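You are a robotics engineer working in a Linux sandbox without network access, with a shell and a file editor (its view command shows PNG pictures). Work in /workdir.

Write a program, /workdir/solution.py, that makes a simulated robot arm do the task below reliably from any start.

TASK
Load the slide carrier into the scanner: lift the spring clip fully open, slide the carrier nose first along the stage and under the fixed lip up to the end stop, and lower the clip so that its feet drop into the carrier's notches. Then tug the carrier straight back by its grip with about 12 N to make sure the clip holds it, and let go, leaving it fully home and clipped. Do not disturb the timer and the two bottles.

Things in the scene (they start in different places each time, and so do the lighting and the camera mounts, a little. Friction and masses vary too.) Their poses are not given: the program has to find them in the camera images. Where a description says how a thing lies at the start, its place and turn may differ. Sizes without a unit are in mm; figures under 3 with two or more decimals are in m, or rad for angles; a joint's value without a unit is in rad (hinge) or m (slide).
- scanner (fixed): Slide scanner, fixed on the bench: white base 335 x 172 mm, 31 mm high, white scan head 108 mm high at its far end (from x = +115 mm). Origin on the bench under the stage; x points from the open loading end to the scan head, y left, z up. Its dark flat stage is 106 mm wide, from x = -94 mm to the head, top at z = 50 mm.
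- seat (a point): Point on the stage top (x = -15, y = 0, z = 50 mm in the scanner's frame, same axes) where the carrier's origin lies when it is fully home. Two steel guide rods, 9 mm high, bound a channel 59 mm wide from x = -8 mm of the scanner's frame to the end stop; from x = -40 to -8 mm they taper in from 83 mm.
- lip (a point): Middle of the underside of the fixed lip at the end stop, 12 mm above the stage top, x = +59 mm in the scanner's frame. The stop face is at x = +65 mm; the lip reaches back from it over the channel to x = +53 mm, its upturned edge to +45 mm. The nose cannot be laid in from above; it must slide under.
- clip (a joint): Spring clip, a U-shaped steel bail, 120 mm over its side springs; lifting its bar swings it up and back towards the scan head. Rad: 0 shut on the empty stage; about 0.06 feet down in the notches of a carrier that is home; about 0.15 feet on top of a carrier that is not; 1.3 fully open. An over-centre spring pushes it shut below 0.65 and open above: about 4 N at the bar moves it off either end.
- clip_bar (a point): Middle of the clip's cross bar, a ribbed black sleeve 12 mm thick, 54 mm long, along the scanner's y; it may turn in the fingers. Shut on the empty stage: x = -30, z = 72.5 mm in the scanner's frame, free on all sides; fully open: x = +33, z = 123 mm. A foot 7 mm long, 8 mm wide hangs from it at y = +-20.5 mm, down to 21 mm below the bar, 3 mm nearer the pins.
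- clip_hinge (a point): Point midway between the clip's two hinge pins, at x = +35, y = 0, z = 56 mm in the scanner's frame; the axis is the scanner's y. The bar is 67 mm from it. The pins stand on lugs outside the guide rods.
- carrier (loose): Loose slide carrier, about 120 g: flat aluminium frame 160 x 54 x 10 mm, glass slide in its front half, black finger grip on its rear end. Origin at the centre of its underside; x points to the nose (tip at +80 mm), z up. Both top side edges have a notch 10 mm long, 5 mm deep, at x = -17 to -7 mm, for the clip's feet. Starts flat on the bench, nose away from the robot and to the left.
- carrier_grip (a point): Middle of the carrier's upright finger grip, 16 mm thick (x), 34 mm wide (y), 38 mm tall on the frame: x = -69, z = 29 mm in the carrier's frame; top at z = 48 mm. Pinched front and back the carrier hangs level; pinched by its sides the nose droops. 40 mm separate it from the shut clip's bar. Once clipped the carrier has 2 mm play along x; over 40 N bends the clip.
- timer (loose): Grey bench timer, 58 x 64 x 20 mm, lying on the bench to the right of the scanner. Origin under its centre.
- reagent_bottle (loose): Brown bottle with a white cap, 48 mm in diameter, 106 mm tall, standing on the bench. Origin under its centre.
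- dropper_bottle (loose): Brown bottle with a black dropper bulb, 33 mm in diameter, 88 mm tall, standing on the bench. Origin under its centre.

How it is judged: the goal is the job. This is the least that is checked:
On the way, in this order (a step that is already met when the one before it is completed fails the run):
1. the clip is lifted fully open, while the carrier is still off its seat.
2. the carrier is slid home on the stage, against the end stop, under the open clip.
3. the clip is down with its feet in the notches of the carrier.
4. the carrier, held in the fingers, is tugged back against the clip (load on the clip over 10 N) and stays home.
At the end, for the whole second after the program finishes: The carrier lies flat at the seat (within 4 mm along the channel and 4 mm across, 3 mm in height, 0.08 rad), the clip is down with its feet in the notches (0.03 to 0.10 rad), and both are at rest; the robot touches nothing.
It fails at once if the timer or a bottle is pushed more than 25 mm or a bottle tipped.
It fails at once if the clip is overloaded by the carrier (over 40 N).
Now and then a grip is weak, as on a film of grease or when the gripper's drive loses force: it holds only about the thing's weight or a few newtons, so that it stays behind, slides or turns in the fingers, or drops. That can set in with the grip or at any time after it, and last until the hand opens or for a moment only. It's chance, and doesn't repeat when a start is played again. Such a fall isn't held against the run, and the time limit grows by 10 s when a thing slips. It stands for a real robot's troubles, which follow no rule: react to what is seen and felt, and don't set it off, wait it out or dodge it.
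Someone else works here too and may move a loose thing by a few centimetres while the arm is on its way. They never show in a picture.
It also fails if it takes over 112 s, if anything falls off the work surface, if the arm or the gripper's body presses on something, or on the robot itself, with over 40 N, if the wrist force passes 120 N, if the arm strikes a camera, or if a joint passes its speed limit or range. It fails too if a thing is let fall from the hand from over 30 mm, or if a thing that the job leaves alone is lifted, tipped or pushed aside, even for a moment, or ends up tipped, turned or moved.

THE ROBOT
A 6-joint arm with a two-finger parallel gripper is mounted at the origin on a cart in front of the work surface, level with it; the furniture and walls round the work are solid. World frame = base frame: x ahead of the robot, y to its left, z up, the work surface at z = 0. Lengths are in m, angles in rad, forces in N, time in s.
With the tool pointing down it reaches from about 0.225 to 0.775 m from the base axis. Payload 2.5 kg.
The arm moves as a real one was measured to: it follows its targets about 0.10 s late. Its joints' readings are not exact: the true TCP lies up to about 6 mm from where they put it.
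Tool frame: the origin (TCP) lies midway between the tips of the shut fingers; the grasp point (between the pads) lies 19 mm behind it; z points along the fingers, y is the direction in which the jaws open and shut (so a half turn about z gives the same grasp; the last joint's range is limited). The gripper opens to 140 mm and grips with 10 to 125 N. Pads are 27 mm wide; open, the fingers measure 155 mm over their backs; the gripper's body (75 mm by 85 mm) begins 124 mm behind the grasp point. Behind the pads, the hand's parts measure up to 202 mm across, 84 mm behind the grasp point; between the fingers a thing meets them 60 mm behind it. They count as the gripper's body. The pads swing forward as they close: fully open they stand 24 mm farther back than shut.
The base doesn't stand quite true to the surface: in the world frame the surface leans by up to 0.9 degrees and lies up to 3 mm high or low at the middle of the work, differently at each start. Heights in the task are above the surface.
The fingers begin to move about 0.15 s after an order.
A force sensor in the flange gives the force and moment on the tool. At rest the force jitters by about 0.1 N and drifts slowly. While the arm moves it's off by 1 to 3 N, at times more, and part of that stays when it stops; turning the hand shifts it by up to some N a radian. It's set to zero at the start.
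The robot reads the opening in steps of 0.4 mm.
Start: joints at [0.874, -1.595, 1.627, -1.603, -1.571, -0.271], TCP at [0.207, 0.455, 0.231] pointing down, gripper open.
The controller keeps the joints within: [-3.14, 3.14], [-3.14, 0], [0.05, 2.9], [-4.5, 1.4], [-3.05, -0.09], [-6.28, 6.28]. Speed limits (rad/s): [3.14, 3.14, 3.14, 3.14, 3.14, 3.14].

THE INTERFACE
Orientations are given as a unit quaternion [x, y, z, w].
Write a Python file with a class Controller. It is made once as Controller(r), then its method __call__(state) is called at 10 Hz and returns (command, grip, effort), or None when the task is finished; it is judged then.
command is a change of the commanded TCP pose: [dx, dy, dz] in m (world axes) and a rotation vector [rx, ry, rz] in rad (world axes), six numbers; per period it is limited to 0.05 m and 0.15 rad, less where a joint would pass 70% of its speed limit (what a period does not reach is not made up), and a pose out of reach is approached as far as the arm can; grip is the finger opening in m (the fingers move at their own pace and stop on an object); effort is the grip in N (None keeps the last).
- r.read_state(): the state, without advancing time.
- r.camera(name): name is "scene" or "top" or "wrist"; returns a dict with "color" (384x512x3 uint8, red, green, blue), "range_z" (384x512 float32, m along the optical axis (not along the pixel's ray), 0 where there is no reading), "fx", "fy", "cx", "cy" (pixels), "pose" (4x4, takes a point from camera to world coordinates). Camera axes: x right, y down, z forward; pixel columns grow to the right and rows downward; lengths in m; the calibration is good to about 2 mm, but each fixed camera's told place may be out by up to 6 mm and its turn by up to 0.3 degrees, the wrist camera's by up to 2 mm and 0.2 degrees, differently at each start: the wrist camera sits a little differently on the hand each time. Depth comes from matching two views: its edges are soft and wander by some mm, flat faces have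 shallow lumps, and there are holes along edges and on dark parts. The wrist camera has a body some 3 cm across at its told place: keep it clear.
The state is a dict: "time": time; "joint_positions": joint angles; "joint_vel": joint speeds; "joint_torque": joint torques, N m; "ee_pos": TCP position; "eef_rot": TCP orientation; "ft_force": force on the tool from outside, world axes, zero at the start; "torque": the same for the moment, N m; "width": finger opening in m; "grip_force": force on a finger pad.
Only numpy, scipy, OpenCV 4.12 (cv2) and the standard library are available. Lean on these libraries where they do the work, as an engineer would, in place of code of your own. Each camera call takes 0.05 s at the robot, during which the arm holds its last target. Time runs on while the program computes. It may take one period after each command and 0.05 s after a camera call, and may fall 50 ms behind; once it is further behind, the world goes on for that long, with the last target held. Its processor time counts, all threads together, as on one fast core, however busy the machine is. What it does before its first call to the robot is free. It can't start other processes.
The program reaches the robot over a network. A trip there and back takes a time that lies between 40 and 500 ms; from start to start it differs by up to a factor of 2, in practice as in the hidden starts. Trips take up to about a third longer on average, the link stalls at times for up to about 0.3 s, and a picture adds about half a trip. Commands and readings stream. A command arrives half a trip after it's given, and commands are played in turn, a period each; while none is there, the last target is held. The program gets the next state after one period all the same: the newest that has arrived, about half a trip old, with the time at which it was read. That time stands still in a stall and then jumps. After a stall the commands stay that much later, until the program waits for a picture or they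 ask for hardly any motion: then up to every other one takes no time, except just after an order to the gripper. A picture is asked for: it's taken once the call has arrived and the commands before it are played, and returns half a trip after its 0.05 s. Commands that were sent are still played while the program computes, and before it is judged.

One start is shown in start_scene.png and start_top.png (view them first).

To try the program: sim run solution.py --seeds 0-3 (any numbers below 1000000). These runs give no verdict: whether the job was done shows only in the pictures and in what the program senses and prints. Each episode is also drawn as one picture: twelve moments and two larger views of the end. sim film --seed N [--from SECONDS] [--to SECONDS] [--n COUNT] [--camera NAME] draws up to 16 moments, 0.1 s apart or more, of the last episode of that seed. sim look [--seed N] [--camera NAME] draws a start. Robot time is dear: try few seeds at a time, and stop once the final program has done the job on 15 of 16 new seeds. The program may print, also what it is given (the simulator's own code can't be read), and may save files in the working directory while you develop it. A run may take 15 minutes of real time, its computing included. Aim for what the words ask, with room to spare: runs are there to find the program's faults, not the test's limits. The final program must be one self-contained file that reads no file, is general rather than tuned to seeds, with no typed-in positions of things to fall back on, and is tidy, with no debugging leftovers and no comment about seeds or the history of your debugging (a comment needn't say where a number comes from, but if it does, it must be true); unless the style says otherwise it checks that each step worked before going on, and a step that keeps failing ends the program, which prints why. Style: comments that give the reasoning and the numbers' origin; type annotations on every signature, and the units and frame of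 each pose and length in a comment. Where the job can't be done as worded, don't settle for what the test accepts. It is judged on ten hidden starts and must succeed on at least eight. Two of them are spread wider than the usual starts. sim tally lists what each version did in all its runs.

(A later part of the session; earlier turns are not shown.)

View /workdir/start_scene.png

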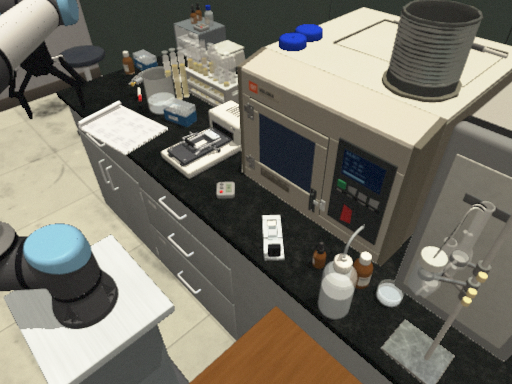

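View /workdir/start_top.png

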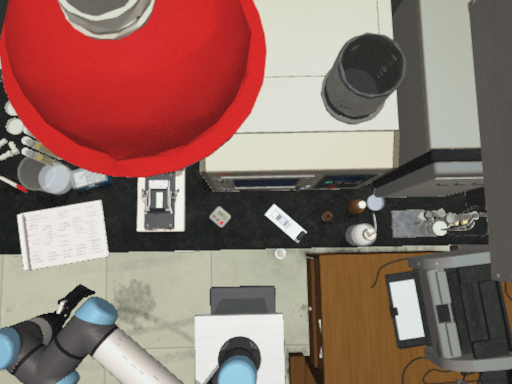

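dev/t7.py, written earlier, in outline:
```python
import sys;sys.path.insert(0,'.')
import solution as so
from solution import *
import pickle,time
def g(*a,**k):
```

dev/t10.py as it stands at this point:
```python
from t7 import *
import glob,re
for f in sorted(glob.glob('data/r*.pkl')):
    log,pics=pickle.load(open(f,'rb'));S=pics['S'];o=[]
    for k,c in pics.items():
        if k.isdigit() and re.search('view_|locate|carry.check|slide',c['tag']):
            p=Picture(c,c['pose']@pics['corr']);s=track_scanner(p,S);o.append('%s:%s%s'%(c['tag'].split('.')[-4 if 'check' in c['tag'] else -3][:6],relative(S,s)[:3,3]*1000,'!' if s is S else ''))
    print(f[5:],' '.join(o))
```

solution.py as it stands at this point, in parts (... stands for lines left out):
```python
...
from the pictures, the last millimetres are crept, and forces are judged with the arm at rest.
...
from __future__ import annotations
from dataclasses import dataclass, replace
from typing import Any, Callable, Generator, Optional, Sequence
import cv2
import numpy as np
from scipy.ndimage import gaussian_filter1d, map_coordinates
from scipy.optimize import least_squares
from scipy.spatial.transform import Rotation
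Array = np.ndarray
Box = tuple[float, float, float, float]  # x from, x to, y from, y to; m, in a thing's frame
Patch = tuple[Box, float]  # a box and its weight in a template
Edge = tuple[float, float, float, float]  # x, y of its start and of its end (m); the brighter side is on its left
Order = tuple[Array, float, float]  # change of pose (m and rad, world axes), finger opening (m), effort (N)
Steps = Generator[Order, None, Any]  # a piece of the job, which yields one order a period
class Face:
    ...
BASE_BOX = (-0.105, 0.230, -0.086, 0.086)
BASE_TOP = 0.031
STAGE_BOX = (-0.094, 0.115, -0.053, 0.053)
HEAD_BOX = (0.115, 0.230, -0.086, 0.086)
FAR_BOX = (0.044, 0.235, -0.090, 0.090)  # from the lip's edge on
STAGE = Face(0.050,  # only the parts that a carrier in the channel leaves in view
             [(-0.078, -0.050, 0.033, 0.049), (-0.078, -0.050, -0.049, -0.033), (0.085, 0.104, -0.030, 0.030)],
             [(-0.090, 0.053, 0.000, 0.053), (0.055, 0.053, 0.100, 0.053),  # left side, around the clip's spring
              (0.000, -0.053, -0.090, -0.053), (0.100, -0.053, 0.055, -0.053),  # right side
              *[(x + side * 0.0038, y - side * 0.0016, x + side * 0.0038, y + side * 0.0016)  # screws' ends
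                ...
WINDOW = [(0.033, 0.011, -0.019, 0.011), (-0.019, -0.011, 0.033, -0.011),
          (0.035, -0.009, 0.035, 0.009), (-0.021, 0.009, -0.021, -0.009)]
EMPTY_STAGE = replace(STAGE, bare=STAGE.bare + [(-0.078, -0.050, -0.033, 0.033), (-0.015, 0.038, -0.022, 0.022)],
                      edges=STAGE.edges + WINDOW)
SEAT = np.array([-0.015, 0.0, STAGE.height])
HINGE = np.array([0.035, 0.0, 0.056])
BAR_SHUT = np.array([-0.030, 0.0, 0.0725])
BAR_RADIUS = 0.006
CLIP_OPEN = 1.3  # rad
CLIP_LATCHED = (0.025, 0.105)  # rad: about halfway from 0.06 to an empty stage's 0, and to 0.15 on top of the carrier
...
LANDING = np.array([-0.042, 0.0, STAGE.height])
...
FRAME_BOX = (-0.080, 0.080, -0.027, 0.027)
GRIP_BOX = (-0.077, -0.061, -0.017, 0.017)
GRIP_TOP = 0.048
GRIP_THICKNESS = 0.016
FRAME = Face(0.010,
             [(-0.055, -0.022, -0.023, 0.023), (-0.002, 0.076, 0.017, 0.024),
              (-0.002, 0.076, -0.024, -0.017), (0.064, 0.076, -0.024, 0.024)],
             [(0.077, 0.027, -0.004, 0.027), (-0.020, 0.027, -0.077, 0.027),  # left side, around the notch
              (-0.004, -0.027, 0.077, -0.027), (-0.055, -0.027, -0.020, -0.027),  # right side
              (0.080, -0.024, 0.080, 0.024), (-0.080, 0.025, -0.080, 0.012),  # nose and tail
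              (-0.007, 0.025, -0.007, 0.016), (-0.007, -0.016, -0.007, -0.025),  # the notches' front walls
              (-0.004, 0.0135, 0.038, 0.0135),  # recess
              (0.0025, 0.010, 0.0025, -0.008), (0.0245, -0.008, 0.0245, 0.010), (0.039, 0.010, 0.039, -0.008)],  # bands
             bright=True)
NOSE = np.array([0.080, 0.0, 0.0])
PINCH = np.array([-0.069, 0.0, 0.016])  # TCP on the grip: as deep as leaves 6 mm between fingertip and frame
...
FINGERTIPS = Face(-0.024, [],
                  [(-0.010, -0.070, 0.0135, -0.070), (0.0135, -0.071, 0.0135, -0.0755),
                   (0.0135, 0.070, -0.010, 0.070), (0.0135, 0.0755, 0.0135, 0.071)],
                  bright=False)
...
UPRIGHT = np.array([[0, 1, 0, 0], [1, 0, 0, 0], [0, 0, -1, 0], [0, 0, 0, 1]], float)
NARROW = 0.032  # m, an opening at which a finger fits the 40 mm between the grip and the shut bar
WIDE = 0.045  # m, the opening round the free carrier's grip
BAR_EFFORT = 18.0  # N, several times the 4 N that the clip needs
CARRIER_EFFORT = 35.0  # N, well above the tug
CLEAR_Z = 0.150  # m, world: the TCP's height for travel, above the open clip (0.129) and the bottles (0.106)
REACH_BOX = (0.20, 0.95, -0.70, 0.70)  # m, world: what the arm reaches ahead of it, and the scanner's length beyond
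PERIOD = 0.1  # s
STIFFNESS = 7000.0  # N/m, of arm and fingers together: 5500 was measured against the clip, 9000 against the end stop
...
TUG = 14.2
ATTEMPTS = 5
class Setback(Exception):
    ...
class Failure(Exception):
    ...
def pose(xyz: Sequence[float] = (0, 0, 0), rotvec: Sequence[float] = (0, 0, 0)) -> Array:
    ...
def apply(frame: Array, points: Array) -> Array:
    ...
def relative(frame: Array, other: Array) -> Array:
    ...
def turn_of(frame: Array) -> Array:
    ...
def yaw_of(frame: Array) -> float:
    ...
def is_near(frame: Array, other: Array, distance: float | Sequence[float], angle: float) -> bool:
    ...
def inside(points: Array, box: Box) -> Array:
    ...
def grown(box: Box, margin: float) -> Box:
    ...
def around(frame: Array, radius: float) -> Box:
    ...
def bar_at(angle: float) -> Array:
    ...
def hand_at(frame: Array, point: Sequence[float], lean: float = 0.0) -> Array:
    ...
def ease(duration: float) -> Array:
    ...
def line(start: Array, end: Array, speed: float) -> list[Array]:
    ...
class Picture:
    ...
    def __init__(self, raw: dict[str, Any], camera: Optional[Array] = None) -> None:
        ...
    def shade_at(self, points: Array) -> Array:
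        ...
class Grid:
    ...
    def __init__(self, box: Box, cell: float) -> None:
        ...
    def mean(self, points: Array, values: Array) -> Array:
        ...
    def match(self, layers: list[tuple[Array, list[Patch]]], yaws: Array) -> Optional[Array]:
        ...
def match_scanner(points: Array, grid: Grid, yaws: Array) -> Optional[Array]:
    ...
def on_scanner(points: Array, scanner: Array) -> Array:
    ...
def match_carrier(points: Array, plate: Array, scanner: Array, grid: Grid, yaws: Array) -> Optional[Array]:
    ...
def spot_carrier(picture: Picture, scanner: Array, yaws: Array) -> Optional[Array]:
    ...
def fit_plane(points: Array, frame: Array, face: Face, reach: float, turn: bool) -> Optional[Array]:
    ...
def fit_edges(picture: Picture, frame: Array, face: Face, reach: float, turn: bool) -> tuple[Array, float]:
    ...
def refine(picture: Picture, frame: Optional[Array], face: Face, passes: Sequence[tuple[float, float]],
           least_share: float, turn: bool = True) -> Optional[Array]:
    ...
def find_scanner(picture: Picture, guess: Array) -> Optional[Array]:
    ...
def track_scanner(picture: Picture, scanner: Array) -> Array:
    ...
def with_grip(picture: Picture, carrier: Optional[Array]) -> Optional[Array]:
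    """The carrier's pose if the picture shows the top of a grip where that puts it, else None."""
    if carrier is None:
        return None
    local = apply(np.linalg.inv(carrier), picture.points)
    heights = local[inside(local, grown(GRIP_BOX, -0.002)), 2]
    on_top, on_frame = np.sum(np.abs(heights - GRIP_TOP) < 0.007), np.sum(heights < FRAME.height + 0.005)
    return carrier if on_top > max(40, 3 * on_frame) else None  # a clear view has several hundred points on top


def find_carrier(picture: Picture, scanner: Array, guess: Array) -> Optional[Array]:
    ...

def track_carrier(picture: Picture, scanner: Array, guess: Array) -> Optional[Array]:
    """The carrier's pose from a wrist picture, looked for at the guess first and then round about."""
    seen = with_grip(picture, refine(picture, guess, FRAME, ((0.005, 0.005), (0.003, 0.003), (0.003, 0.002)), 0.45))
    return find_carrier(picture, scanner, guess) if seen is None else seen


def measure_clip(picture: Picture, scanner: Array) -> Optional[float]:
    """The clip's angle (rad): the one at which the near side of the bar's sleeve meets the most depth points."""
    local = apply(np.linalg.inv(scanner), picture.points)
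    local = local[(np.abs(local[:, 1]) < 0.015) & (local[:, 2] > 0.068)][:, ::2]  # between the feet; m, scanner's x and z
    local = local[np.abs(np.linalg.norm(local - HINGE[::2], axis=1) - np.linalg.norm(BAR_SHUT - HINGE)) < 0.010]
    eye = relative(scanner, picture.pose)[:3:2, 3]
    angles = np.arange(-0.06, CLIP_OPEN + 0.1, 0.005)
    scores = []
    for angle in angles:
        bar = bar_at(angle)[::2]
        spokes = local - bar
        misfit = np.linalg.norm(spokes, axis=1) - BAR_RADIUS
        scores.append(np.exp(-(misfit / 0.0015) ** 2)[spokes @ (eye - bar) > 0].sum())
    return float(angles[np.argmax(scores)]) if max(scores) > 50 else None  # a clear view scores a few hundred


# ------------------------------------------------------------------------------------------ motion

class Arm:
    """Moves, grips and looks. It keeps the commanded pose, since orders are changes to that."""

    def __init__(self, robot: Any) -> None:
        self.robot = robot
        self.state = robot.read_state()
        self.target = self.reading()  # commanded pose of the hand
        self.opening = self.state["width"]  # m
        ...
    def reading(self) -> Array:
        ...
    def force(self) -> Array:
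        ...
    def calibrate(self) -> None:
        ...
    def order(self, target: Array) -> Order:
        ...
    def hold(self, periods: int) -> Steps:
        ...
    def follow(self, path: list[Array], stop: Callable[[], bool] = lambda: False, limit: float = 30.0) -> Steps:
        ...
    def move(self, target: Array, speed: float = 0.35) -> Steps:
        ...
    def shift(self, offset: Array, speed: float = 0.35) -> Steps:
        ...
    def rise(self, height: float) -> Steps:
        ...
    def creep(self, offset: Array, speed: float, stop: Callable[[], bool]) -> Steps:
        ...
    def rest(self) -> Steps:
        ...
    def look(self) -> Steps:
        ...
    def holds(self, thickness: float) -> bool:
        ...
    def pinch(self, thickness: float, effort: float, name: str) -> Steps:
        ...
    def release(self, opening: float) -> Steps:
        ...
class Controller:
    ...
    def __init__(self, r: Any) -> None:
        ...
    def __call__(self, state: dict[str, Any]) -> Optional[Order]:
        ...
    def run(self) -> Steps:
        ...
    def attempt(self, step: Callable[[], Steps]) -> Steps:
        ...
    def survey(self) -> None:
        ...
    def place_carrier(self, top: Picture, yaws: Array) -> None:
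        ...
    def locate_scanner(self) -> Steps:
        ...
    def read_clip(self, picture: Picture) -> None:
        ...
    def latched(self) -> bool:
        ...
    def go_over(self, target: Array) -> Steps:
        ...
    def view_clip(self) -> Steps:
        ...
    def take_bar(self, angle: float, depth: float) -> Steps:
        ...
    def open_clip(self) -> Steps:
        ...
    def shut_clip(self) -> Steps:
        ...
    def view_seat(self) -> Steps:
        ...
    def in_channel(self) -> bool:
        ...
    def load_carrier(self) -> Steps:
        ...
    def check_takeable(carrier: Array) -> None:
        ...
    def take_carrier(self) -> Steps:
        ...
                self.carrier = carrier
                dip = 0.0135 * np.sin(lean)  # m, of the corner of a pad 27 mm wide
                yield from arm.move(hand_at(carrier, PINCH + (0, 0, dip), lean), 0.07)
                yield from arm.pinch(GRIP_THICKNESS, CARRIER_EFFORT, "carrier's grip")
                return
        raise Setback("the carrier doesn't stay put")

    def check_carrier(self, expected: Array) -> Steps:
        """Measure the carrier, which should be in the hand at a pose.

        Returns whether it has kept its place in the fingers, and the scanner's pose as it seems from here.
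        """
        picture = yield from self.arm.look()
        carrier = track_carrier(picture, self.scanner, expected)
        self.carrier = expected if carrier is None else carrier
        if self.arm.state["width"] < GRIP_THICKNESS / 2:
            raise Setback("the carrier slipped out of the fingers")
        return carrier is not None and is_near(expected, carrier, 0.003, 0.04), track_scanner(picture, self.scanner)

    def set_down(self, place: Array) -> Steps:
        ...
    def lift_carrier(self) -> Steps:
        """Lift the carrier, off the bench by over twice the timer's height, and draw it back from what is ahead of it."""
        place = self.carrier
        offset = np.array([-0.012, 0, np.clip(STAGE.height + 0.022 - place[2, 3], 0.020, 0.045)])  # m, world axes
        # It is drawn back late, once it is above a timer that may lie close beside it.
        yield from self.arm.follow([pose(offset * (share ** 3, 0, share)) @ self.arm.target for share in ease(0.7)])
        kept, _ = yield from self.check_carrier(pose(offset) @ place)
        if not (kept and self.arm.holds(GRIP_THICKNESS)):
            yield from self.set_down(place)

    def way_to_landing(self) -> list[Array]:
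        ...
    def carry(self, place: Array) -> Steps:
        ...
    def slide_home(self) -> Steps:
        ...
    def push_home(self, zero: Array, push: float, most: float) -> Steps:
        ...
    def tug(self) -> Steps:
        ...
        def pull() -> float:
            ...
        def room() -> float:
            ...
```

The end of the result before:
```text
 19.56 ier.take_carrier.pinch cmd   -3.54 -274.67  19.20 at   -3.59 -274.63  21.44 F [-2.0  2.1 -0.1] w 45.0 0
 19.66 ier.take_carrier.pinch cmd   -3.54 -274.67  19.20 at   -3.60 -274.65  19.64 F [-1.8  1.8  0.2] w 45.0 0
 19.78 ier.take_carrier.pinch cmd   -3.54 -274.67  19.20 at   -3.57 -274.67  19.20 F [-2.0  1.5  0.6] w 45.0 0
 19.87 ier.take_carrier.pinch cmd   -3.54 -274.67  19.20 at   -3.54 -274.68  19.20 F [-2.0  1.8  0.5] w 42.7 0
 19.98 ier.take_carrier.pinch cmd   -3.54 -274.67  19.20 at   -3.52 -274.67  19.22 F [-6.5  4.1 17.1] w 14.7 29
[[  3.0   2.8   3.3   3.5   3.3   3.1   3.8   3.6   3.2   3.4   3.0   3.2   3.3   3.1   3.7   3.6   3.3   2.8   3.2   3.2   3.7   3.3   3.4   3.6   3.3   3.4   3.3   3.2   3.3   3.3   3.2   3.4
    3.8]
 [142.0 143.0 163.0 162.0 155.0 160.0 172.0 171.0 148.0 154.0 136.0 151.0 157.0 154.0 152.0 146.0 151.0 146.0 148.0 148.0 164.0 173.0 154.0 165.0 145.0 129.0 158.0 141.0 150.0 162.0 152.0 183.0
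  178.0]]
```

```bash
cd /workdir; python3 - <<'E'
s=open('solution.py').read()
def rep(a,b):
    global s
    assert s.count(a)==1,a
    s=s.replace(a,b)
rep('''    """The carrier's pose if the picture shows the top of a grip where that puts it, else None."""''','''    """The carrier's pose, or None if the picture shows flat frame or less where that puts the grip.

    The black grip itself may give no depth when it is in shadow, so it can't be asked for.
    """''')
rep("    return carrier if on_top > max(40, 3 * on_frame) else None  # a clear view has several hundred points on top","    return carrier if on_frame < max(30, on_top / 3) else None  # a clear view has several hundred points there")
a=s.index("def measure_clip");b=s.index("# ---",a)
s=s[:a]+'''def measure_clip(picture: Picture, scanner: Array) -> Optional[float]:
    """The clip's angle (rad): the one at which the near side of the bar meets the most depth points."""
    local = apply(np.linalg.inv(scanner), picture.points)
    swing = np.linalg.norm(local[:, ::2] - HINGE[::2], axis=1) - np.linalg.norm(BAR_SHUT - HINGE)
    local = local[(np.abs(swing) < 0.010) & (local[:, 2] > 0.068)]  # above the carrier and the guide rods
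    # The sleeve counts between the feet. In shadow it may give no depth, so the bare steel
    # beyond its ends counts too; that measures about 7 mm thick in wrist pictures.
    sleeve, steel = np.abs(local[:, 1]) < 0.015, np.abs(np.abs(local[:, 1]) - 0.034) < 0.004
    radius = np.where(sleeve, BAR_RADIUS, 0.0034)[sleeve | steel]
    local, eye = local[sleeve | steel, ::2], relative(scanner, picture.pose)[:3:2, 3]  # m, the scanner's x and z
    angles = np.arange(-0.06, CLIP_OPEN + 0.1, 0.005)
    scores = []
    for angle in angles:
        bar = bar_at(angle)[::2]
        spokes = local - bar
        misfit = np.linalg.norm(spokes, axis=1) - radius
        scores.append(np.exp(-(misfit / 0.0015) ** 2)[spokes @ (eye - bar) > 0].sum())
    return float(angles[np.argmax(scores)]) if max(scores) > 40 else None  # a clear view scores a few hundred


'''+s[b:]
open('solution.py','w').write(s)
E
cat > dev/t15.py <<'E'
from t7 import *
import glob,re
for f in sorted(glob.glob('data/r*.pkl')):
    log,pics=pickle.load(open(f,'rb'));S=pics['S'];o=[];bad=0;flip=0;n=0
    for k,c in pics.items():
        if k.isdigit() and re.search('view_|locate',c['tag']):
            p=Picture(c,c['pose']@pics['corr']);s=track_scanner(p,S);c2=dict(c,range_z=c['range_z']*(c['color'].mean(2)>75))
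            o.append('%s/%s'%tuple('None' if a is None else '%.3f'%a for a in(measure_clip(p,s),measure_clip(Picture(c2,p.pose),s))))
        if k.isdigit() and re.search('check_carrier',c['tag']):
            p=Picture(c,c['pose']@pics['corr']);T=pose(c['st']['ee_pos'],Rotation.from_quat(c['st']['eef_rot']).as_rotvec())
            lean=np.arccos(-T[2,2]);lean*=lean>.03
            C=track_carrier(p,S,T@UPRIGHT@pose((0,0,0),(lean,0,0))@pose(-PINCH-(0,0,.0135*lean)));n+=1;bad+=C is None
            if C is not None and 'lift' in c['tag']: flip+=with_grip(p,C@pose(rotvec=(0,0,np.pi))) is not None
    print(f[5:],n,bad,flip,' '.join(o))
E
OMP_NUM_THREADS=1 python3 dev/t15.py
```

```text
r498_215.pkl 4 0 0 -0.005/-0.015 1.295/1.275 0.050/0.045 0.055/0.050
r498_249.pkl 5 0 0 -0.005/-0.010 1.305/1.300 0.050/0.055 0.050/0.050
r520_340.pkl 4 1 0 -0.005/-0.010 1.300/1.320 0.050/0.040 0.050/0.040
r524_231.pkl 4 0 0 -0.005/-0.010 1.310/1.290 0.050/0.050 0.050/0.045
r524_326.pkl 4 0 0 -0.005/-0.010 1.295/1.280 0.050/0.045 0.045/0.045
r528_235.pkl 4 0 0 -0.005/-0.005 1.300/1.295 0.050/0.055
r528_246.pkl 6 0 0 -0.005/-0.010 1.300/1.300 0.130/0.130 1.310/1.320 0.055/0.045 0.050/0.045
r531_310.pkl 4 0 0 -0.000/-0.010 1.295/1.310 0.050/0.045 0.055/0.055
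r546_201.pkl 4 0 0 -0.005/-0.005 1.290/1.275 0.050/0.045 0.050/0.050
r546_320.pkl 8 0 0 -0.010/-0.010 1.310/1.310 0.130/0.125 1.285/1.275 0.050/0.050 0.050/0.045
r547_313.pkl 4 0 0 -0.005/-0.010 1.285/1.290 0.045/0.045 0.045/0.045
r548_313.pkl 4 0 0 -0.010/-0.010 1.285/1.290
r565_279.pkl 4 0 0 -0.000/-0.000 1.295/1.285 0.050/0.050 0.050/0.050
r565_305.pkl 5 0 0 -0.005/-0.005 1.300/1.290 0.050/0.045 0.050/0.045
r581_312.pkl 4 0 0 -0.005/-0.010 -0.000/-0.005 1.305/1.310 0.055/0.055 0.050/0.050
r582_250.pkl 4 0 0 -0.005/-0.010 1.305/1.305 0.050/0.045 0.050/0.045
r593_281.pkl 4 0 0 -0.005/-0.010 1.285/1.310 0.050/0.050 0.050/0.055
```

```bash
cd /workdir; cat > dev/t16.py <<'E'
from t7 import *
log,pics=pickle.load(open('data/r520_340.pkl','rb'));S=pics['S']
c=pics['8'];p=Picture(c,c['pose']@pics['corr']);T=pose(c['st']['ee_pos'],Rotation.from_quat(c['st']['eef_rot']).as_rotvec())
g=T@UPRIGHT@pose((0,0,0),(.2,0,0))@pose(-PINCH-(0,0,.0027))
C=refine(p,g,FRAME,((0.005, 0.005), (0.003, 0.003), (0.003, 0.002)),.45);print(desc(g,C))
L=apply(np.linalg.inv(C),p.points);L=L[inside(L,grown(GRIP_BOX,-.002))];print(np.histogram(L[:,2],[-2,-.1,-.05,-.02,0,.015,.03,.041,.055,.2]));print(L[L[:,2]<.015][::8]*1000)
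E
python3 dev/t16.py
```

```text
[ 0.3 -0.1 -0.1] [ 2.5  2.0 -1.8]
(array([  0, 229,   9,   0,   0,   0,   0, 665,  24]), array([-2.0, -0.1, -0.1, -0.0,  0.0,  0.0,  0.0,  0.0,  0.1,  0.2]))
[[-70.6  15.0 -71.4]
 [-68.8  14.2 -70.9]
 [-73.2  13.2 -71.2]
 [-66.2  13.5 -70.3]
 [-70.5  12.6 -70.2]
 [-74.9  11.7 -70.1]
 [-68.0  11.6 -70.4]
 [-72.4  10.4 -71.2]
 [-65.4  10.6 -70.6]
 [-69.7   9.8 -70.4]
 [-74.9   9.0 -70.0]
 [-66.2   9.3 -69.4]
 [-68.9   7.8 -70.7]
 [-72.3   7.6 -68.9]
 [-65.4   6.9 -70.6]
 [-70.6   6.2 -70.0]
 [-63.6   7.3 -67.2]
 [-68.0   5.2 -70.1]
 [-72.5   3.9 -71.0]
 [-65.4   4.1 -70.5]
 [-69.9   2.6 -72.0]
 [-74.3   1.8 -71.5]
 [-67.2   2.1 -70.8]
 [-70.7   1.0 -71.1]
 [-63.6   2.9 -66.5]
 [-73.4  -0.7 -70.7]
 [-63.5   2.3 -63.6]
 [-63.5   2.3 -61.2]
 [-72.9  13.6 -30.2]
 [-63.2   6.5 -46.9]]
```

```bash
cd /workdir; python3 - <<'E'
s=open('solution.py').read()
def rep(a,b):
    global s
    assert s.count(a)==1,a
    s=s.replace(a,b)
rep('''    on_top, on_frame = np.sum(np.abs(heights - GRIP_TOP) < 0.007), np.sum(heights < FRAME.height + 0.005)
''','''    on_top = np.sum(np.abs(heights - GRIP_TOP) < 0.007)
    on_frame = np.sum((heights > -0.008) & (heights < FRAME.height + 0.005))  # not what shows under a lifted carrier
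''')
rep("shows flat frame or less where that puts the grip.","shows its frame, or what it lies on, where that puts the grip.")
rep("so it can't be asked for.","so its top isn't demanded.")
open('solution.py','w').write(s)
E
OMP_NUM_THREADS=1 python3 dev/t15.py | cut -c1-20 | tr '\n' ';'; echo; sed -n '1,/^# ----.* job/p' solution.py
```

```bash
cd /workdir; sim run solution.py --seeds 300-307
```

```text
r498_215.pkl 4 0 0 -;r498_249.pkl 5 0 0 -;r520_340.pkl 4 0 0 -;r524_231.pkl 4 0 0 -;r524_326.pkl 4 0 0 -;r528_235.pkl 4 0 0 -;r528_246.pkl 6 0 0 -;r531_310.pkl 4 0 0 -;r546_201.pkl 4 0 0 -;r546_320.pkl 8 0 0 -;r547_313.pkl 4 0 0 -;r548_313.pkl 4 0 0 -;r565_279.pkl 4 0 0 -;r565_305.pkl 5 0 0 -;r581_312.pkl 4 0 0 -;r582_250.pkl 4 0 0 -;r593_281.pkl 4 0 0 -;
"""Load the slide carrier into the scanner, clip it down and tug-test it.

Conventions: lengths in m, angles in rad, forces in N, times in s. A pose is a 4x4 matrix that takes
points from a thing's own frame to the world frame, unless its comment names another frame.

The fixed cameras only say where to look. Whatever is touched is first measured with the wrist
camera from close by, so that the error of the joint readings is common to the camera and the
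fingers and drops out. Depth gives height and tilt; the sharp colour edges give place and turn.

A reading may show a command's effect up to a second after it was given. So contacts are planned
from the pictures, the last millimetres are crept, and forces are judged with the arm at rest.
"""
from __future__ import annotations

from dataclasses import dataclass, replace
from typing import Any, Callable, Generator, Optional, Sequence

import cv2
import numpy as np
from scipy.ndimage import gaussian_filter1d, map_coordinates
from scipy.optimize import least_squares
from scipy.spatial.transform import Rotation

Array = np.ndarray
Box = tuple[float, float, float, float]  # x from, x to, y from, y to; m, in a thing's frame
Patch = tuple[Box, float]  # a box and its weight in a template
Edge = tuple[float, float, float, float]  # x, y of its start and of its end (m); the brighter side is on its left
Order = tuple[Array, float, float]  # change of pose (m and rad, world axes), finger opening (m), effort (N)
Steps = Generator[Order, None, Any]  # a piece of the job, which yields one order a period


@dataclass(frozen=True)
class Face:
    """A flat face by which a thing is located; lengths in m, in the thing's frame."""
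    height: float  # z of the face
    bare: list[Box]  # where nothing stands on it or is sunk into it
    edges: list[Edge]
    bright: bool  # whether the face itself is the brighter side of its edges


# The scanner; m, scanner frame. From the task's description, but for the ends of the base, the bare
# parts of the stage, its white window and its screws, which were measured in wrist pictures.
BASE_BOX = (-0.105, 0.230, -0.086, 0.086)
BASE_TOP = 0.031
STAGE_BOX = (-0.094, 0.115, -0.053, 0.053)
HEAD_BOX = (0.115, 0.230, -0.086, 0.086)
FAR_BOX = (0.044, 0.235, -0.090, 0.090)  # from the lip's edge on
STAGE = Face(0.050,  # only the parts that a carrier in the channel leaves in view
             [(-0.078, -0.050, 0.033, 0.049), (-0.078, -0.050, -0.049, -0.033), (0.085, 0.104, -0.030, 0.030)],
             [(-0.090, 0.053, 0.000, 0.053), (0.055, 0.053, 0.100, 0.053),  # left side, around the clip's spring
              (0.000, -0.053, -0.090, -0.053), (0.100, -0.053, 0.055, -0.053),  # right side
              *[(x + side * 0.0038, y - side * 0.0016, x + side * 0.0038, y + side * 0.0016)  # screws' ends
                for x in (-0.083, 0.097) for y in (-0.040, 0.040) for side in (-1, 1)]],
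             bright=False)
WINDOW = [(0.033, 0.011, -0.019, 0.011), (-0.019, -0.011, 0.033, -0.011),
          (0.035, -0.009, 0.035, 0.009), (-0.021, 0.009, -0.021, -0.009)]
EMPTY_STAGE = replace(STAGE, bare=STAGE.bare + [(-0.078, -0.050, -0.033, 0.033), (-0.015, 0.038, -0.022, 0.022)],
                      edges=STAGE.edges + WINDOW)
SEAT = np.array([-0.015, 0.0, STAGE.height])
HINGE = np.array([0.035, 0.0, 0.056])
BAR_SHUT = np.array([-0.030, 0.0, 0.0725])
BAR_RADIUS = 0.006
CLIP_OPEN = 1.3  # rad
CLIP_LATCHED = (0.025, 0.105)  # rad: about halfway from 0.06 to an empty stage's 0, and to 0.15 on top of the carrier
# Where the carrier is laid on the stage. Its nose is 7 mm short of the lip, and it lies safely if it
# has to be let go: its weight, roughly 35 mm behind its origin by the wrist's moment, is over the stage.
LANDING = np.array([-0.042, 0.0, STAGE.height])

# The carrier; m, carrier frame. From the task's description, but for the slide's recess and the
# green bands on the slide, which were measured in wrist pictures.
FRAME_BOX = (-0.080, 0.080, -0.027, 0.027)
GRIP_BOX = (-0.077, -0.061, -0.017, 0.017)
GRIP_TOP = 0.048
GRIP_THICKNESS = 0.016
FRAME = Face(0.010,
             [(-0.055, -0.022, -0.023, 0.023), (-0.002, 0.076, 0.017, 0.024),
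              (-0.002, 0.076, -0.024, -0.017), (0.064, 0.076, -0.024, 0.024)],
             [(0.077, 0.027, -0.004, 0.027), (-0.020, 0.027, -0.077, 0.027),  # left side, around the notch
              (-0.004, -0.027, 0.077, -0.027), (-0.055, -0.027, -0.020, -0.027),  # right side
              (0.080, -0.024, 0.080, 0.024), (-0.080, 0.025, -0.080, 0.012),  # nose and tail
              (-0.007, 0.025, -0.007, 0.016), (-0.007, -0.016, -0.007, -0.025),  # the notches' front walls
              (-0.004, 0.0135, 0.038, 0.0135),  # recess
              (0.0025, 0.010, 0.0025, -0.008), (0.0245, -0.008, 0.0245, 0.010), (0.039, 0.010, 0.039, -0.008)],  # bands
             bright=True)
NOSE = np.array([0.080, 0.0, 0.0])
PINCH = np.array([-0.069, 0.0, 0.016])  # TCP on the grip: as deep as leaves 6 mm between fingertip and frame

# The hand. The tips of the fully open fingers, m, tool frame: 27 mm wide, 140 mm apart, 24 mm behind the TCP.
FINGERTIPS = Face(-0.024, [],
                  [(-0.010, -0.070, 0.0135, -0.070), (0.0135, -0.071, 0.0135, -0.0755),
                   (0.0135, 0.070, -0.010, 0.070), (0.0135, 0.0755, 0.0135, 0.071)],
                  bright=False)
# The tool's axes in the frame of what it holds: pointing down, the jaws along x, the camera on the
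# left, which is the side away from the bottles.
UPRIGHT = np.array([[0, 1, 0, 0], [1, 0, 0, 0], [0, 0, -1, 0], [0, 0, 0, 1]], float)
NARROW = 0.032  # m, an opening at which a finger fits the 40 mm between the grip and the shut bar
WIDE = 0.045  # m, the opening round the free carrier's grip
BAR_EFFORT = 18.0  # N, several times the 4 N that the clip needs
CARRIER_EFFORT = 35.0  # N, well above the tug
CLEAR_Z = 0.150  # m, world: the TCP's height for travel, above the open clip (0.129) and the bottles (0.106)
REACH_BOX = (0.20, 0.95, -0.70, 0.70)  # m, world: what the arm reaches ahead of it, and the scanner's length beyond
PERIOD = 0.1  # s
STIFFNESS = 7000.0  # N/m, of arm and fingers together: 5500 was measured against the clip, 9000 against the end stop
# N at the wrist. Sliding the clipped carrier was measured to take about 4 N, part of it on the stage,
# so this leaves about 12 N on the clip.
TUG = 14.2
ATTEMPTS = 5


class Setback(Exception):
    """A step didn't work, but may be tried again."""


class Failure(Exception):
    """The job can't be finished."""


# ---------------------------------------------------------------------------------------- geometry

def pose(xyz: Sequence[float] = (0, 0, 0), rotvec: Sequence[float] = (0, 0, 0)) -> Array:
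    """The pose with origin xyz (m) and rotation vector rotvec (rad), both in its parent's frame."""
    result = np.eye(4)
    result[:3, :3] = Rotation.from_rotvec(rotvec).as_matrix()
    result[:3, 3] = xyz
    return result


def apply(frame: Array, points: Array) -> Array:
    """Points (m, ... x 3) taken from a frame to its parent."""
    return points @ frame[:3, :3].T + frame[:3, 3]


def relative(frame: Array, other: Array) -> Array:
    """The pose `other` as seen from `frame`; both are given in the same parent frame."""
    return np.linalg.inv(frame) @ other


def turn_of(frame: Array) -> Array:
    """A pose's rotation vector (rad, parent's axes)."""
    return Rotation.from_matrix(frame[:3, :3]).as_rotvec()


def yaw_of(frame: Array) -> float:
    """The heading (rad) of a pose's x axis in its parent's frame."""
    return float(np.arctan2(frame[1, 0], frame[0, 0]))


def is_near(frame: Array, other: Array, distance: float | Sequence[float], angle: float) -> bool:
    """Whether two poses agree within a distance (m, along each of the first one's axes) and an angle (rad)."""
    gap = relative(frame, other)
    return bool((np.abs(gap[:3, 3]) < distance).all() and np.linalg.norm(turn_of(gap)) < angle)


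def inside(points: Array, box: Box) -> Array:
    """Which points (m, in the box's frame) lie over the box."""
    x, y = points[..., 0], points[..., 1]
    return (x > box[0]) & (x < box[1]) & (y > box[2]) & (y < box[3])


def grown(box: Box, margin: float) -> Box:
    """The box with a margin (m) all round."""
    return box[0] - margin, box[1] + margin, box[2] - margin, box[3] + margin


def around(frame: Array, radius: float) -> Box:
    """The world box within a radius (m) of a pose's origin."""
    return grown((frame[0, 3], frame[0, 3], frame[1, 3], frame[1, 3]), radius)


def bar_at(angle: float) -> Array:
    """The middle of the clip's bar (m, scanner frame) at a clip angle (rad)."""
    return apply(pose(HINGE, (0, angle, 0)), BAR_SHUT - HINGE)


def hand_at(frame: Array, point: Sequence[float], lean: float = 0.0) -> Array:
    """The pose of the hand with its TCP at a point (m) of a frame, leaning (rad) from upright to the frame's left."""
    return frame @ pose(point, (-lean, 0, 0)) @ UPRIGHT


def ease(duration: float) -> Array:
    """Per period, the share of a move of some duration (s) that starts and ends at rest. Peak speed: 1.5 x the mean."""
    time = np.linspace(0, 1, int(np.ceil(duration / PERIOD)) + 2)[1:]
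    return time * time * (3 - 2 * time)


def line(start: Array, end: Array, speed: float) -> list[Array]:
    """Poses, one a period, straight from start to end within a speed (m/s), 1 m/s^2 and 1 rad/s."""
    gap = relative(start, end)
    length, turn = np.linalg.norm(gap[:3, 3]), turn_of(gap)
    duration = max(1.5 * length / speed, np.sqrt(6 * length), 1.5 * np.linalg.norm(turn))
    return [start @ pose(share * gap[:3, 3], share * turn) for share in ease(duration)]


# -------------------------------------------------------------------------------------- perception

class Picture:
    """One camera picture with its depth as points."""

    def __init__(self, raw: dict[str, Any], camera: Optional[Array] = None) -> None:
        """camera: the camera's pose, where it is known better than the picture tells it."""
        self.pose = raw["pose"] if camera is None else camera  # camera to world
        self.focal = np.array([raw["fx"], raw["fy"]])  # pixels
        self.centre = np.array([raw["cx"], raw["cy"]])  # pixels
        self.grey = cv2.cvtColor(raw["color"], cv2.COLOR_RGB2GRAY).astype(np.float32)
        self.has_depth = raw["range_z"] > 0  # the pixels that the points come from
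        row, column = np.nonzero(self.has_depth)
        depth = raw["range_z"][row, column, None]
        rays = (np.c_[column, row] - self.centre) / self.focal
        self.points = apply(self.pose, np.hstack([rays * depth, depth]))  # m, world

    def shade_at(self, points: Array) -> Array:
        """The grey values where points (m, world) appear; NaN outside the picture."""
        local = apply(np.linalg.inv(self.pose), points)
        pixel = local[..., :2] / local[..., 2:] * self.focal + self.centre
        return map_coordinates(self.grey, [pixel[..., 1], pixel[..., 0]], order=1, cval=np.nan)


class Grid:
    """Square cells over a box in the world's xy plane; rows run along x, columns along y."""

    def __init__(self, box: Box, cell: float) -> None:
        self.cell = cell  # m
        self.corner = np.array([box[0], box[2]])  # m, world
        self.shape = (int((box[1] - box[0]) / cell), int((box[3] - box[2]) / cell))

    def mean(self, points: Array, values: Array) -> Array:
        """Per cell the mean value of the points (m, world) over it; 0 where there are none."""
        index = np.floor((points[:, :2] - self.corner) / self.cell).astype(int)
        keep = ((index >= 0) & (index < self.shape)).all(1)
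        flat, size = np.ravel_multi_index(index[keep].T, self.shape), np.prod(self.shape)
        total, count = np.bincount(flat, values[keep], size), np.bincount(flat, minlength=size)
        return (total / np.maximum(count, 1)).reshape(self.shape).astype(np.float32)

    def match(self, layers: list[tuple[Array, list[Patch]]], yaws: Array) -> Optional[Array]:
        """Slide templates over their maps, at each of some yaws (rad). Later patches cover earlier ones.

        Returns the best pose, at world z = 0, or None if it scores under 0.4 of a perfect match.
        """
        reach = max(np.hypot(np.abs(box[:2]).max(), np.abs(box[2:]).max()) for _, t in layers for box, _ in t)
        axis = np.arange(-int(reach / self.cell), int(reach / self.cell) + 1) * self.cell
        offsets = np.stack(np.meshgrid(axis, axis, indexing="ij"), -1)
        best, best_score = None, 0.4
        for yaw in yaws:
            local = offsets @ pose(rotvec=(0, 0, yaw))[:2, :2]
            score, weight = 0.0, 0.0
            for values, template in layers:
                kernel = np.zeros(local.shape[:2], np.float32)
                for box, value in template:
                    kernel[inside(local, box)] = value
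                score += cv2.filter2D(values, -1, kernel, borderType=cv2.BORDER_CONSTANT)
                weight += np.abs(kernel).sum()
            peak = np.unravel_index(np.argmax(score), self.shape)
            if score[peak] / weight > best_score:
                best = pose((*(self.corner + np.add(peak, 0.5) * self.cell), 0), (0, 0, yaw))
                best_score = score[peak] / weight
        return best


def match_scanner(points: Array, grid: Grid, yaws: Array) -> Optional[Array]:
    """The scanner's rough pose, from its three steps of height in points (m, world)."""
    points = points[(points[:, 2] > -0.02) & (points[:, 2] < 0.12)]  # neither the floor nor what hangs above it
    levels = ((0.020, [(grown(BASE_BOX, 0.025), -2), (BASE_BOX, 1)]),  # each height (m) lies between two steps
              (0.042, [(grown(BASE_BOX, 0.010), -1), (STAGE_BOX, 1), (HEAD_BOX, 1)]),
              (0.088, [(BASE_BOX, -1), (HEAD_BOX, 1)]))
    return grid.match([(grid.mean(points, np.sign(points[:, 2] - z)), template) for z, template in levels], yaws)


def on_scanner(points: Array, scanner: Array) -> Array:
    """Which points (m, world) belong to the scanner itself, as far as its shape tells."""
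    local = apply(np.linalg.inv(scanner), points)
    solids = ((BASE_BOX, BASE_TOP), (STAGE_BOX, STAGE.height))
    below = [inside(local, grown(box, 0.003)) & (local[:, 2] < top + 0.004) for box, top in solids]
    return np.any(below, 0) | inside(local, FAR_BOX)


def match_carrier(points: Array, plate: Array, scanner: Array, grid: Grid, yaws: Array) -> Optional[Array]:
    """The carrier's rough pose: a plate with a narrow, raised grip at one end. It may lie on the scanner.

    plate says for each of the points (m, world) how much it looks like the plate, from -1 to 1.
< truncated lines 281-285 >
...s of the heights what is narrower than 30 mm. Empty cells count as high, so as not to
    # cut wide things into narrow ones.
    heights, seen = grid.mean(points, points[:, 2]), grid.mean(points, np.ones(len(points)))
    relief = cv2.morphologyEx(heights + 1 - seen, cv2.MORPH_TOPHAT, np.ones((int(0.030 / grid.cell) | 1,) * 2))
    post = np.clip((relief - 0.010) / 0.008, -1, 1) * seen
    found = grid.match([(grid.mean(points, plate), [(grown(FRAME_BOX, 0.010), -0.7), (FRAME_BOX, 1), (GRIP_BOX, 0)]),
                        (post, [(GRIP_BOX, 3)])], yaws)
    if found is None:
        return None
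    top = points[(plate > 0) & inside(apply(np.linalg.inv(found), points), FRAME_BOX)]
    return found @ pose((0, 0, np.median(top[:, 2]) - FRAME.height)) if len(top) else None


def spot_carrier(picture: Picture, scanner: Array, yaws: Array) -> Optional[Array]:
    """The carrier's rough pose from the top camera, whose depth is too coarse for a 10 mm plate.

    It shows as a bright strip about 15 pixels wide. Glare lifts the dark bench, so only local contrast counts.
    """
    contrast = cv2.morphologyEx(picture.grey, cv2.MORPH_TOPHAT, np.ones((25, 25)))[picture.has_depth]
    return match_carrier(picture.points, np.clip((contrast - 42) / 18, -1, 1), scanner, Grid(REACH_BOX, 0.005), yaws)


def fit_plane(points: Array, frame: Array, face: Face, reach: float, turn: bool) -> Optional[Array]:
    """The pose raised, and tilted if `turn`, so that its face lies in the points (m, world) within reach (m) of it."""
    local = apply(np.linalg.inv(frame), points)
    local = local[np.abs(local[:, 2] - face.height) < reach]
    local = local[np.any([inside(local, box) for box in face.bare], 0)]
    if len(local) < 150:
        return None
    design, rise = np.c_[local[:, :2] * turn, np.ones(len(local))], local[:, 2] - face.height
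    residual = rise - np.median(rise)
    for _ in range(12):  # Cauchy weights at the depth's noise, about 1 mm
        weight = 1 / np.hypot(1, residual / 0.001)
        plane = np.linalg.lstsq(design * weight[:, None], rise * weight, rcond=None)[0]
        residual = rise - design @ plane
    tilt = np.arctan([plane[1], -plane[0], 0])
    return frame @ pose((0, 0, face.height + plane[2]), tilt) @ pose((0, 0, -face.height))


def fit_edges(picture: Picture, frame: Array, face: Face, reach: float, turn: bool) -> tuple[Array, float]:
    """The pose slid, and turned if `turn`, so that its face's edges lie on the picture's within reach (m) of them.

    Also returns the share of the outline that then fits within 0.8 mm, which is about a pixel.
    """
    spots, normals = [], []  # m, the thing's frame; the normals point off the face
    sign = -1 if face.bright else 1
    for x0, y0, x1, y1 in face.edges:
        length = np.hypot(x1 - x0, y1 - y0)
        count = int(length / 0.0015) + 1
        spots.append(np.linspace((x0, y0, face.height), (x1, y1, face.height), count))
        normals.append(np.tile(sign * np.array([y0 - y1, x1 - x0, 0]) / length, (count, 1)))
    spots, normals = np.vstack(spots), np.vstack(normals)
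    across = np.arange(-reach, reach, 0.0002)
    profiles = picture.shade_at(apply(frame, spots[:, None] + across[:, None] * normals[:, None]))
    slopes = sign * np.nan_to_num(gaussian_filter1d(profiles, 2.0, axis=1, order=1, mode="nearest"))
    # Going off the face, its own edge is the first clear step; side walls and shadows make further
    # ones. A slope of 2 is a step of about 15 grey levels, several times the noise.
    clear = slopes > np.maximum(2.0, 0.22 * slopes.max(1, keepdims=True))
    peaks = clear[:, :-1] & (slopes[:, :-1] >= slopes[:, 1:])
    found = peaks.any(1)
    if found.sum() < 20:
        return frame, 0.0
    shift = across[peaks.argmax(1)][found]
    design = np.c_[normals[:, :2], np.cross(spots, normals)[:, 2] * turn][found]
    fit = least_squares(lambda move: design @ move - shift, np.zeros(3), jac=lambda _: design,
                        loss="cauchy", f_scale=reach / 4, x_scale=[1, 1, 15], gtol=1e-12)
    share = np.sum(np.abs(fit.fun) < 0.0008) / len(spots)
    return frame @ pose((*fit.x[:2], 0), (0, 0, fit.x[2] * turn)), float(share)


def refine(picture: Picture, frame: Optional[Array], face: Face, passes: Sequence[tuple[float, float]],
           least_share: float, turn: bool = True) -> Optional[Array]:
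    """A rough pose made exact by one of its faces; None unless the least share of the outline fits.

    Each pass gives its reach (m) for the plane and for the edges.
    """
    if frame is None:
        return None
    points = picture.points[inside(picture.points, around(frame, 0.12))]
    share = 0.0
    for plane_reach, edge_reach in passes:
        frame = fit_plane(points, frame, face, plane_reach, turn)
        if frame is None:
            return None
        frame, share = fit_edges(picture, frame, face, edge_reach, turn)
    return frame if share > least_share else None


def find_scanner(picture: Picture, guess: Array) -> Optional[Array]:
    """The scanner's pose from a wrist picture of its empty stage and a guess from the fixed cameras."""
    rough = match_scanner(picture.points[::3], Grid(around(guess, 0.20), 0.004),
                          yaw_of(guess) + np.linspace(-0.12, 0.12, 9))
    return refine(picture, rough, EMPTY_STAGE, ((0.015, 0.009), (0.004, 0.005), (0.003, 0.002)), 0.6)


def track_scanner(picture: Picture, scanner: Array) -> Array:
    """The scanner's pose as it seems from this picture's place; the one given if too little of it shows.

    Through the errors of the joint readings it seems to move by about 2 mm for each 100 mm of travel.
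    """
    seen = refine(picture, scanner, STAGE, ((0.005, 0.005), (0.003, 0.002)), 0.2, turn=False)
    return scanner if seen is None else seen


def with_grip(picture: Picture, carrier: Optional[Array]) -> Optional[Array]:
    """The carrier's pose, or None if the picture shows its frame, or what it lies on, where that puts the grip.

    The black grip itself may give no depth when it is in shadow, so its top isn't demanded.
    """
    if carrier is None:
        return None
    local = apply(np.linalg.inv(carrier), picture.points)
    heights = local[inside(local, grown(GRIP_BOX, -0.002)), 2]
    on_top = np.sum(np.abs(heights - GRIP_TOP) < 0.007)
    on_frame = np.sum((heights > -0.008) & (heights < FRAME.height + 0.005))  # not what shows under a lifted carrier
    return carrier if on_frame < max(30, on_top / 3) else None  # a clear view has several hundred points there


def find_carrier(picture: Picture, scanner: Array, guess: Array) -> Optional[Array]:
    """The carrier's pose from a wrist picture. It may lie tilted, 80 mm from the guess and turned by 0.6 rad."""
    region = around(guess, 0.17)
    points = picture.points[inside(picture.points, region)]
    bench = fit_plane(points[::10], np.eye(4), Face(0.0, [region], [], bright=False), 0.020, turn=True)
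    if bench is None:
        return None
    raised = np.sign(apply(np.linalg.inv(bench), points)[:, 2] - 0.004)  # the notches' floor, its lowest part, is 5 mm up
    rough = match_carrier(points, raised, scanner, Grid(region, 0.0025), yaw_of(guess) + np.linspace(-0.6, 0.6, 21))
    passes = ((0.030, 0.008), (0.005, 0.005), (0.003, 0.003), (0.003, 0.002))
    return with_grip(picture, refine(picture, rough, FRAME, passes, 0.45))


def track_carrier(picture: Picture, scanner: Array, guess: Array) -> Optional[Array]:
    """The carrier's pose from a wrist picture, looked for at the guess first and then round about."""
    seen = with_grip(picture, refine(picture, guess, FRAME, ((0.005, 0.005), (0.003, 0.003), (0.003, 0.002)), 0.45))
    return find_carrier(picture, scanner, guess) if seen is None else seen


def measure_clip(picture: Picture, scanner: Array) -> Optional[float]:
    """The clip's angle (rad): the one at which the near side of the bar meets the most depth points."""
    local = apply(np.linalg.inv(scanner), picture.points)
    swing = np.linalg.norm(local[:, ::2] - HINGE[::2], axis=1) - np.linalg.norm(BAR_SHUT - HINGE)
    local = local[(np.abs(swing) < 0.010) & (local[:, 2] > 0.068)]  # above the carrier and the guide rods
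    # The sleeve counts between the feet. In shadow it may give no depth, so the bare steel
    # beyond its ends counts too; that measures about 7 mm thick in wrist pictures.
    sleeve, steel = np.abs(local[:, 1]) < 0.015, np.abs(np.abs(local[:, 1]) - 0.034) < 0.004
    radius = np.where(sleeve, BAR_RADIUS, 0.0034)[sleeve | steel]
    local, eye = local[sleeve | steel, ::2], relative(scanner, picture.pose)[:3:2, 3]  # m, the scanner's x and z
    angles = np.arange(-0.06, CLIP_OPEN + 0.1, 0.005)
    scores = []
    for angle in angles:
        bar = bar_at(angle)[::2]
        spokes = local - bar
        misfit = np.linalg.norm(spokes, axis=1) - radius
        scores.append(np.exp(-(misfit / 0.0015) ** 2)[spokes @ (eye - bar) > 0].sum())
    return float(angles[np.argmax(scores)]) if max(scores) > 40 else None  # a clear view scores a few hundred


# ------------------------------------------------------------------------------------------ motion

class Arm:
    """Moves, grips and looks. It keeps the commanded pose, since orders are changes to that."""

    def __init__(self, robot: Any) -> None:
        self.robot = robot
        self.state = robot.read_state()
        self.target = self.reading()  # commanded pose of the hand
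        self.opening = self.state["width"]  # m
        self.effort = BAR_EFFORT  # N
        self.correction = np.eye(4)  # true pose of the wrist camera in the frame of its told pose

    def reading(self) -> Array:
        """The hand's pose in the newest state."""
        return pose(self.state["ee_pos"], Rotation.from_quat(self.state["eef_rot"]).as_rotvec())

    def force(self) -> Array:
        """The newest force on the tool (N, world axes). Its zero wanders by several N, so only changes count."""
        return self.state["ft_force"]

    def calibrate(self) -> None:
        """Shift the wrist camera so that it sees the open fingertips where they are.

        Its mount is out by up to 2 mm, and the pads clear the clip's feet by only 3 mm.
        """
        picture, hand = Picture(self.robot.camera("wrist")), self.reading()
        seen, share = fit_edges(picture, hand, FINGERTIPS, 0.005, turn=False)
        if share > 0.4:
            self.correction = relative(picture.pose, pose(hand[:3, 3] - seen[:3, 3]) @ picture.pose)

    def order(self, target: Array) -> Order:
        """The order that takes the commanded pose to a target pose."""
        change = np.r_[target[:3, 3] - self.target[:3, 3], turn_of(target @ np.linalg.inv(self.target))]
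        self.target = target
        return change, self.opening, self.effort

    def hold(self, periods: int) -> Steps:
        """Stay in place."""
        for _ in range(periods):
            yield self.order(self.target)

    def follow(self, path: list[Array], stop: Callable[[], bool] = lambda: False, limit: float = 30.0) -> Steps:
        """Go through poses, one a period; returns whether the end was reached before stop() held.

        If the force changes by more than the limit (N), backs out to where that was felt and raises a Setback.
        """
        zero = self.force()
        for target in path:
            if np.linalg.norm(self.force() - zero) > limit:
                for back in line(self.target, self.reading(), 0.3):
                    yield self.order(back)
                yield from self.rest()
                raise Setback("the hand ran into something")
            if stop():
                return False
            yield self.order(target)
        return True

    def move(self, target: Array, speed: float = 0.35) -> Steps:
        """Go straight to a pose within a speed (m/s)."""
        yield from self.follow(line(self.target, target, speed))

    def shift(self, offset: Array, speed: float = 0.35) -> Steps:
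        """Go by an offset (m, world axes) within a speed (m/s)."""
        yield from self.move(pose(offset) @ self.target, speed)

    def rise(self, height: float) -> Steps:
        """Go straight up until the TCP is at least at a height (m, world)."""
        if self.target[2, 3] < height - 0.002:
            above = pose((0, 0, height - self.target[2, 3])) @ self.target
            yield from self.follow(line(self.target, above, 0.35), limit=np.inf)  # leaving a contact changes the force too

    def creep(self, offset: Array, speed: float, stop: Callable[[], bool]) -> Steps:
        """Go by at most an offset (m, world axes) at a steady speed (m/s), until stop() holds."""
        count = int(np.linalg.norm(offset) / speed / PERIOD) + 1
        yield from self.follow([pose(offset * i / count) @ self.target for i in range(1, count + 1)], stop)

    def rest(self) -> Steps:
        """Wait until the state shows the arm at rest after all orders so far; returns the raw wrist picture.

        A picture is only taken once the orders before it are played, so this holds at any delay.
        """
        yield from self.hold(3)  # the arm follows about 0.1 s late, and idle periods may be skipped
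        raw = self.robot.camera("wrist")
        self.state = self.robot.read_state()
        return raw

    def look(self) -> Steps:
        """Come to rest and return a wrist picture."""
        raw = yield from self.rest()
        return Picture(raw, raw["pose"] @ self.correction)

    def holds(self, thickness: float) -> bool:
        """Whether the fingers press with about their effort on something of a thickness (m)."""
        return abs(self.state["width"] - thickness) < 0.004 and self.state["grip_force"] > 0.5 * self.effort

    def pinch(self, thickness: float, effort: float, name: str) -> Steps:
        """Close the fingers with an effort (N) on something of a thickness (m).

        Returns the force (N, world axes) that closing them put on the tool.
        """
        yield from self.hold(1)
        self.opening, self.effort = 0.0, effort
        free = self.force()
        for _ in range(20):  # 2 s: the fingers' 0.4 s, the longest trip and a stall, with room to spare
            yield from self.hold(1)
            if self.state["width"] > thickness + 0.010:
                free = self.force()
            if self.holds(thickness):
                yield from self.hold(1)
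                return self.force() - free
        raise Setback(f"the fingers got no firm hold of the {name}")

    def release(self, opening: float) -> Steps:
        """Open the fingers to an opening (m) and wait for them."""
        self.opening = opening
        for _ in range(20):
            if self.state["width"] > opening - 0.006:
                return
            yield from self.hold(1)
        raise Failure("the fingers don't open")


# --------------------------------------------------------------------------------------------- job
```

```text
seed 300: ran (58.98 s, 1.88 s of it while the program computed)
  peaks (forces smoothed over 0.04 s; joint_speed as a share of its limit): {'wrist_N': 17.25, 'joint_speed': 0.49}; upsets: ['carrier was moved 15 mm at 14.3 s']
  printed:
    Tugged with 14.8 N.
    Done: the carrier is home and clipped, and it held the tug.
seed 301: ran (61.23 s, 2.12 s of it while the program computed)
  peaks (forces smoothed over 0.04 s; joint_speed as a share of its limit): {'wrist_N': 20.32, 'joint_speed': 0.42}; upsets: ['carrier was moved 23 mm at 14.8 s']
  printed:
    Tugged with 14.7 N.
    Done: the carrier is home and clipped, and it held the tug.
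seed 302: ran (67.07 s, 2.55 s of it while the program computed)
  peaks (forces smoothed over 0.04 s; joint_speed as a share of its limit): {'wrist_N': 18.53, 'joint_speed': 0.47}; upsets: ['carrier was moved 35 mm at 14.6 s']
  printed:
    21.5 s, load_carrier: the carrier slipped out of the fingers.
    Tugged with 14.9 N.
    Done: the carrier is home and clipped, and it held the tug.
seed 303: ran (63.13 s, 2.02 s of it while the program computed)
  peaks (forces smoothed over 0.04 s; joint_speed as a share of its limit): {'wrist_N': 18.38, 'joint_speed': 0.48}
  printed:
    Tugged with 15.0 N.
    Done: the carrier is home and clipped, and it held the tug.
seed 304: ran (57.51 s, 1.16 s of it while the program computed)
  peaks (forces smoothed over 0.04 s; joint_speed as a share of its limit): {'wrist_N': 23.54, 'joint_speed': 0.5}
  printed:
    Tugged with 16.0 N.
    Done: the carrier is home and clipped, and it held the tug.
seed 305: ran (61.4 s, 1.35 s of it while the program computed)
  peaks (forces smoothed over 0.04 s; joint_speed as a share of its limit): {'wrist_N': 20.01, 'joint_speed': 0.46}; upsets: ['carrier was moved 32 mm at 14.1 s']
  printed:
    Tugged with 14.4 N.
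    Done: the carrier is home and clipped, and it held the tug.
seed 306: ran (68.92 s, 1.68 s of it while the program computed)
  peaks (forces smoothed over 0.04 s; joint_speed as a share of its limit): {'wrist_N': 22.92, 'joint_speed': 0.49}; upsets: ['carrier was moved 31 mm at 14.3 s']
  printed:
    21.4 s, load_carrier: the carrier slipped out of the fingers.
    Tugged with 14.6 N.
    Done: the carrier is home and clipped, and it held the tug.
seed 307: ran (60.13 s, 0.99 s of it while the program computed)
  peaks (forces smoothed over 0.04 s; joint_speed as a share of its limit): {'wrist_N': 15.57, 'joint_speed': 0.48}
  printed:
    Tugged with 15.1 N.
    Done: the carrier is home and clipped, and it held the tug.
seed 300 drawn, picture: /workdir/pics/film_79_300.png
seed 301 drawn, picture: /workdir/pics/film_79_301.png
seed 302 drawn, picture: /workdir/pics/film_79_302.png
seed 303 drawn, picture: /workdir/pics/film_79_303.png
seed 304 drawn, picture: /workdir/pics/film_79_304.png
seed 305 drawn, picture: /workdir/pics/film_79_305.png
seed 306 drawn, picture: /workdir/pics/film_79_306.png
seed 307 drawn, picture: /workdir/pics/film_79_307.png
8 run
```

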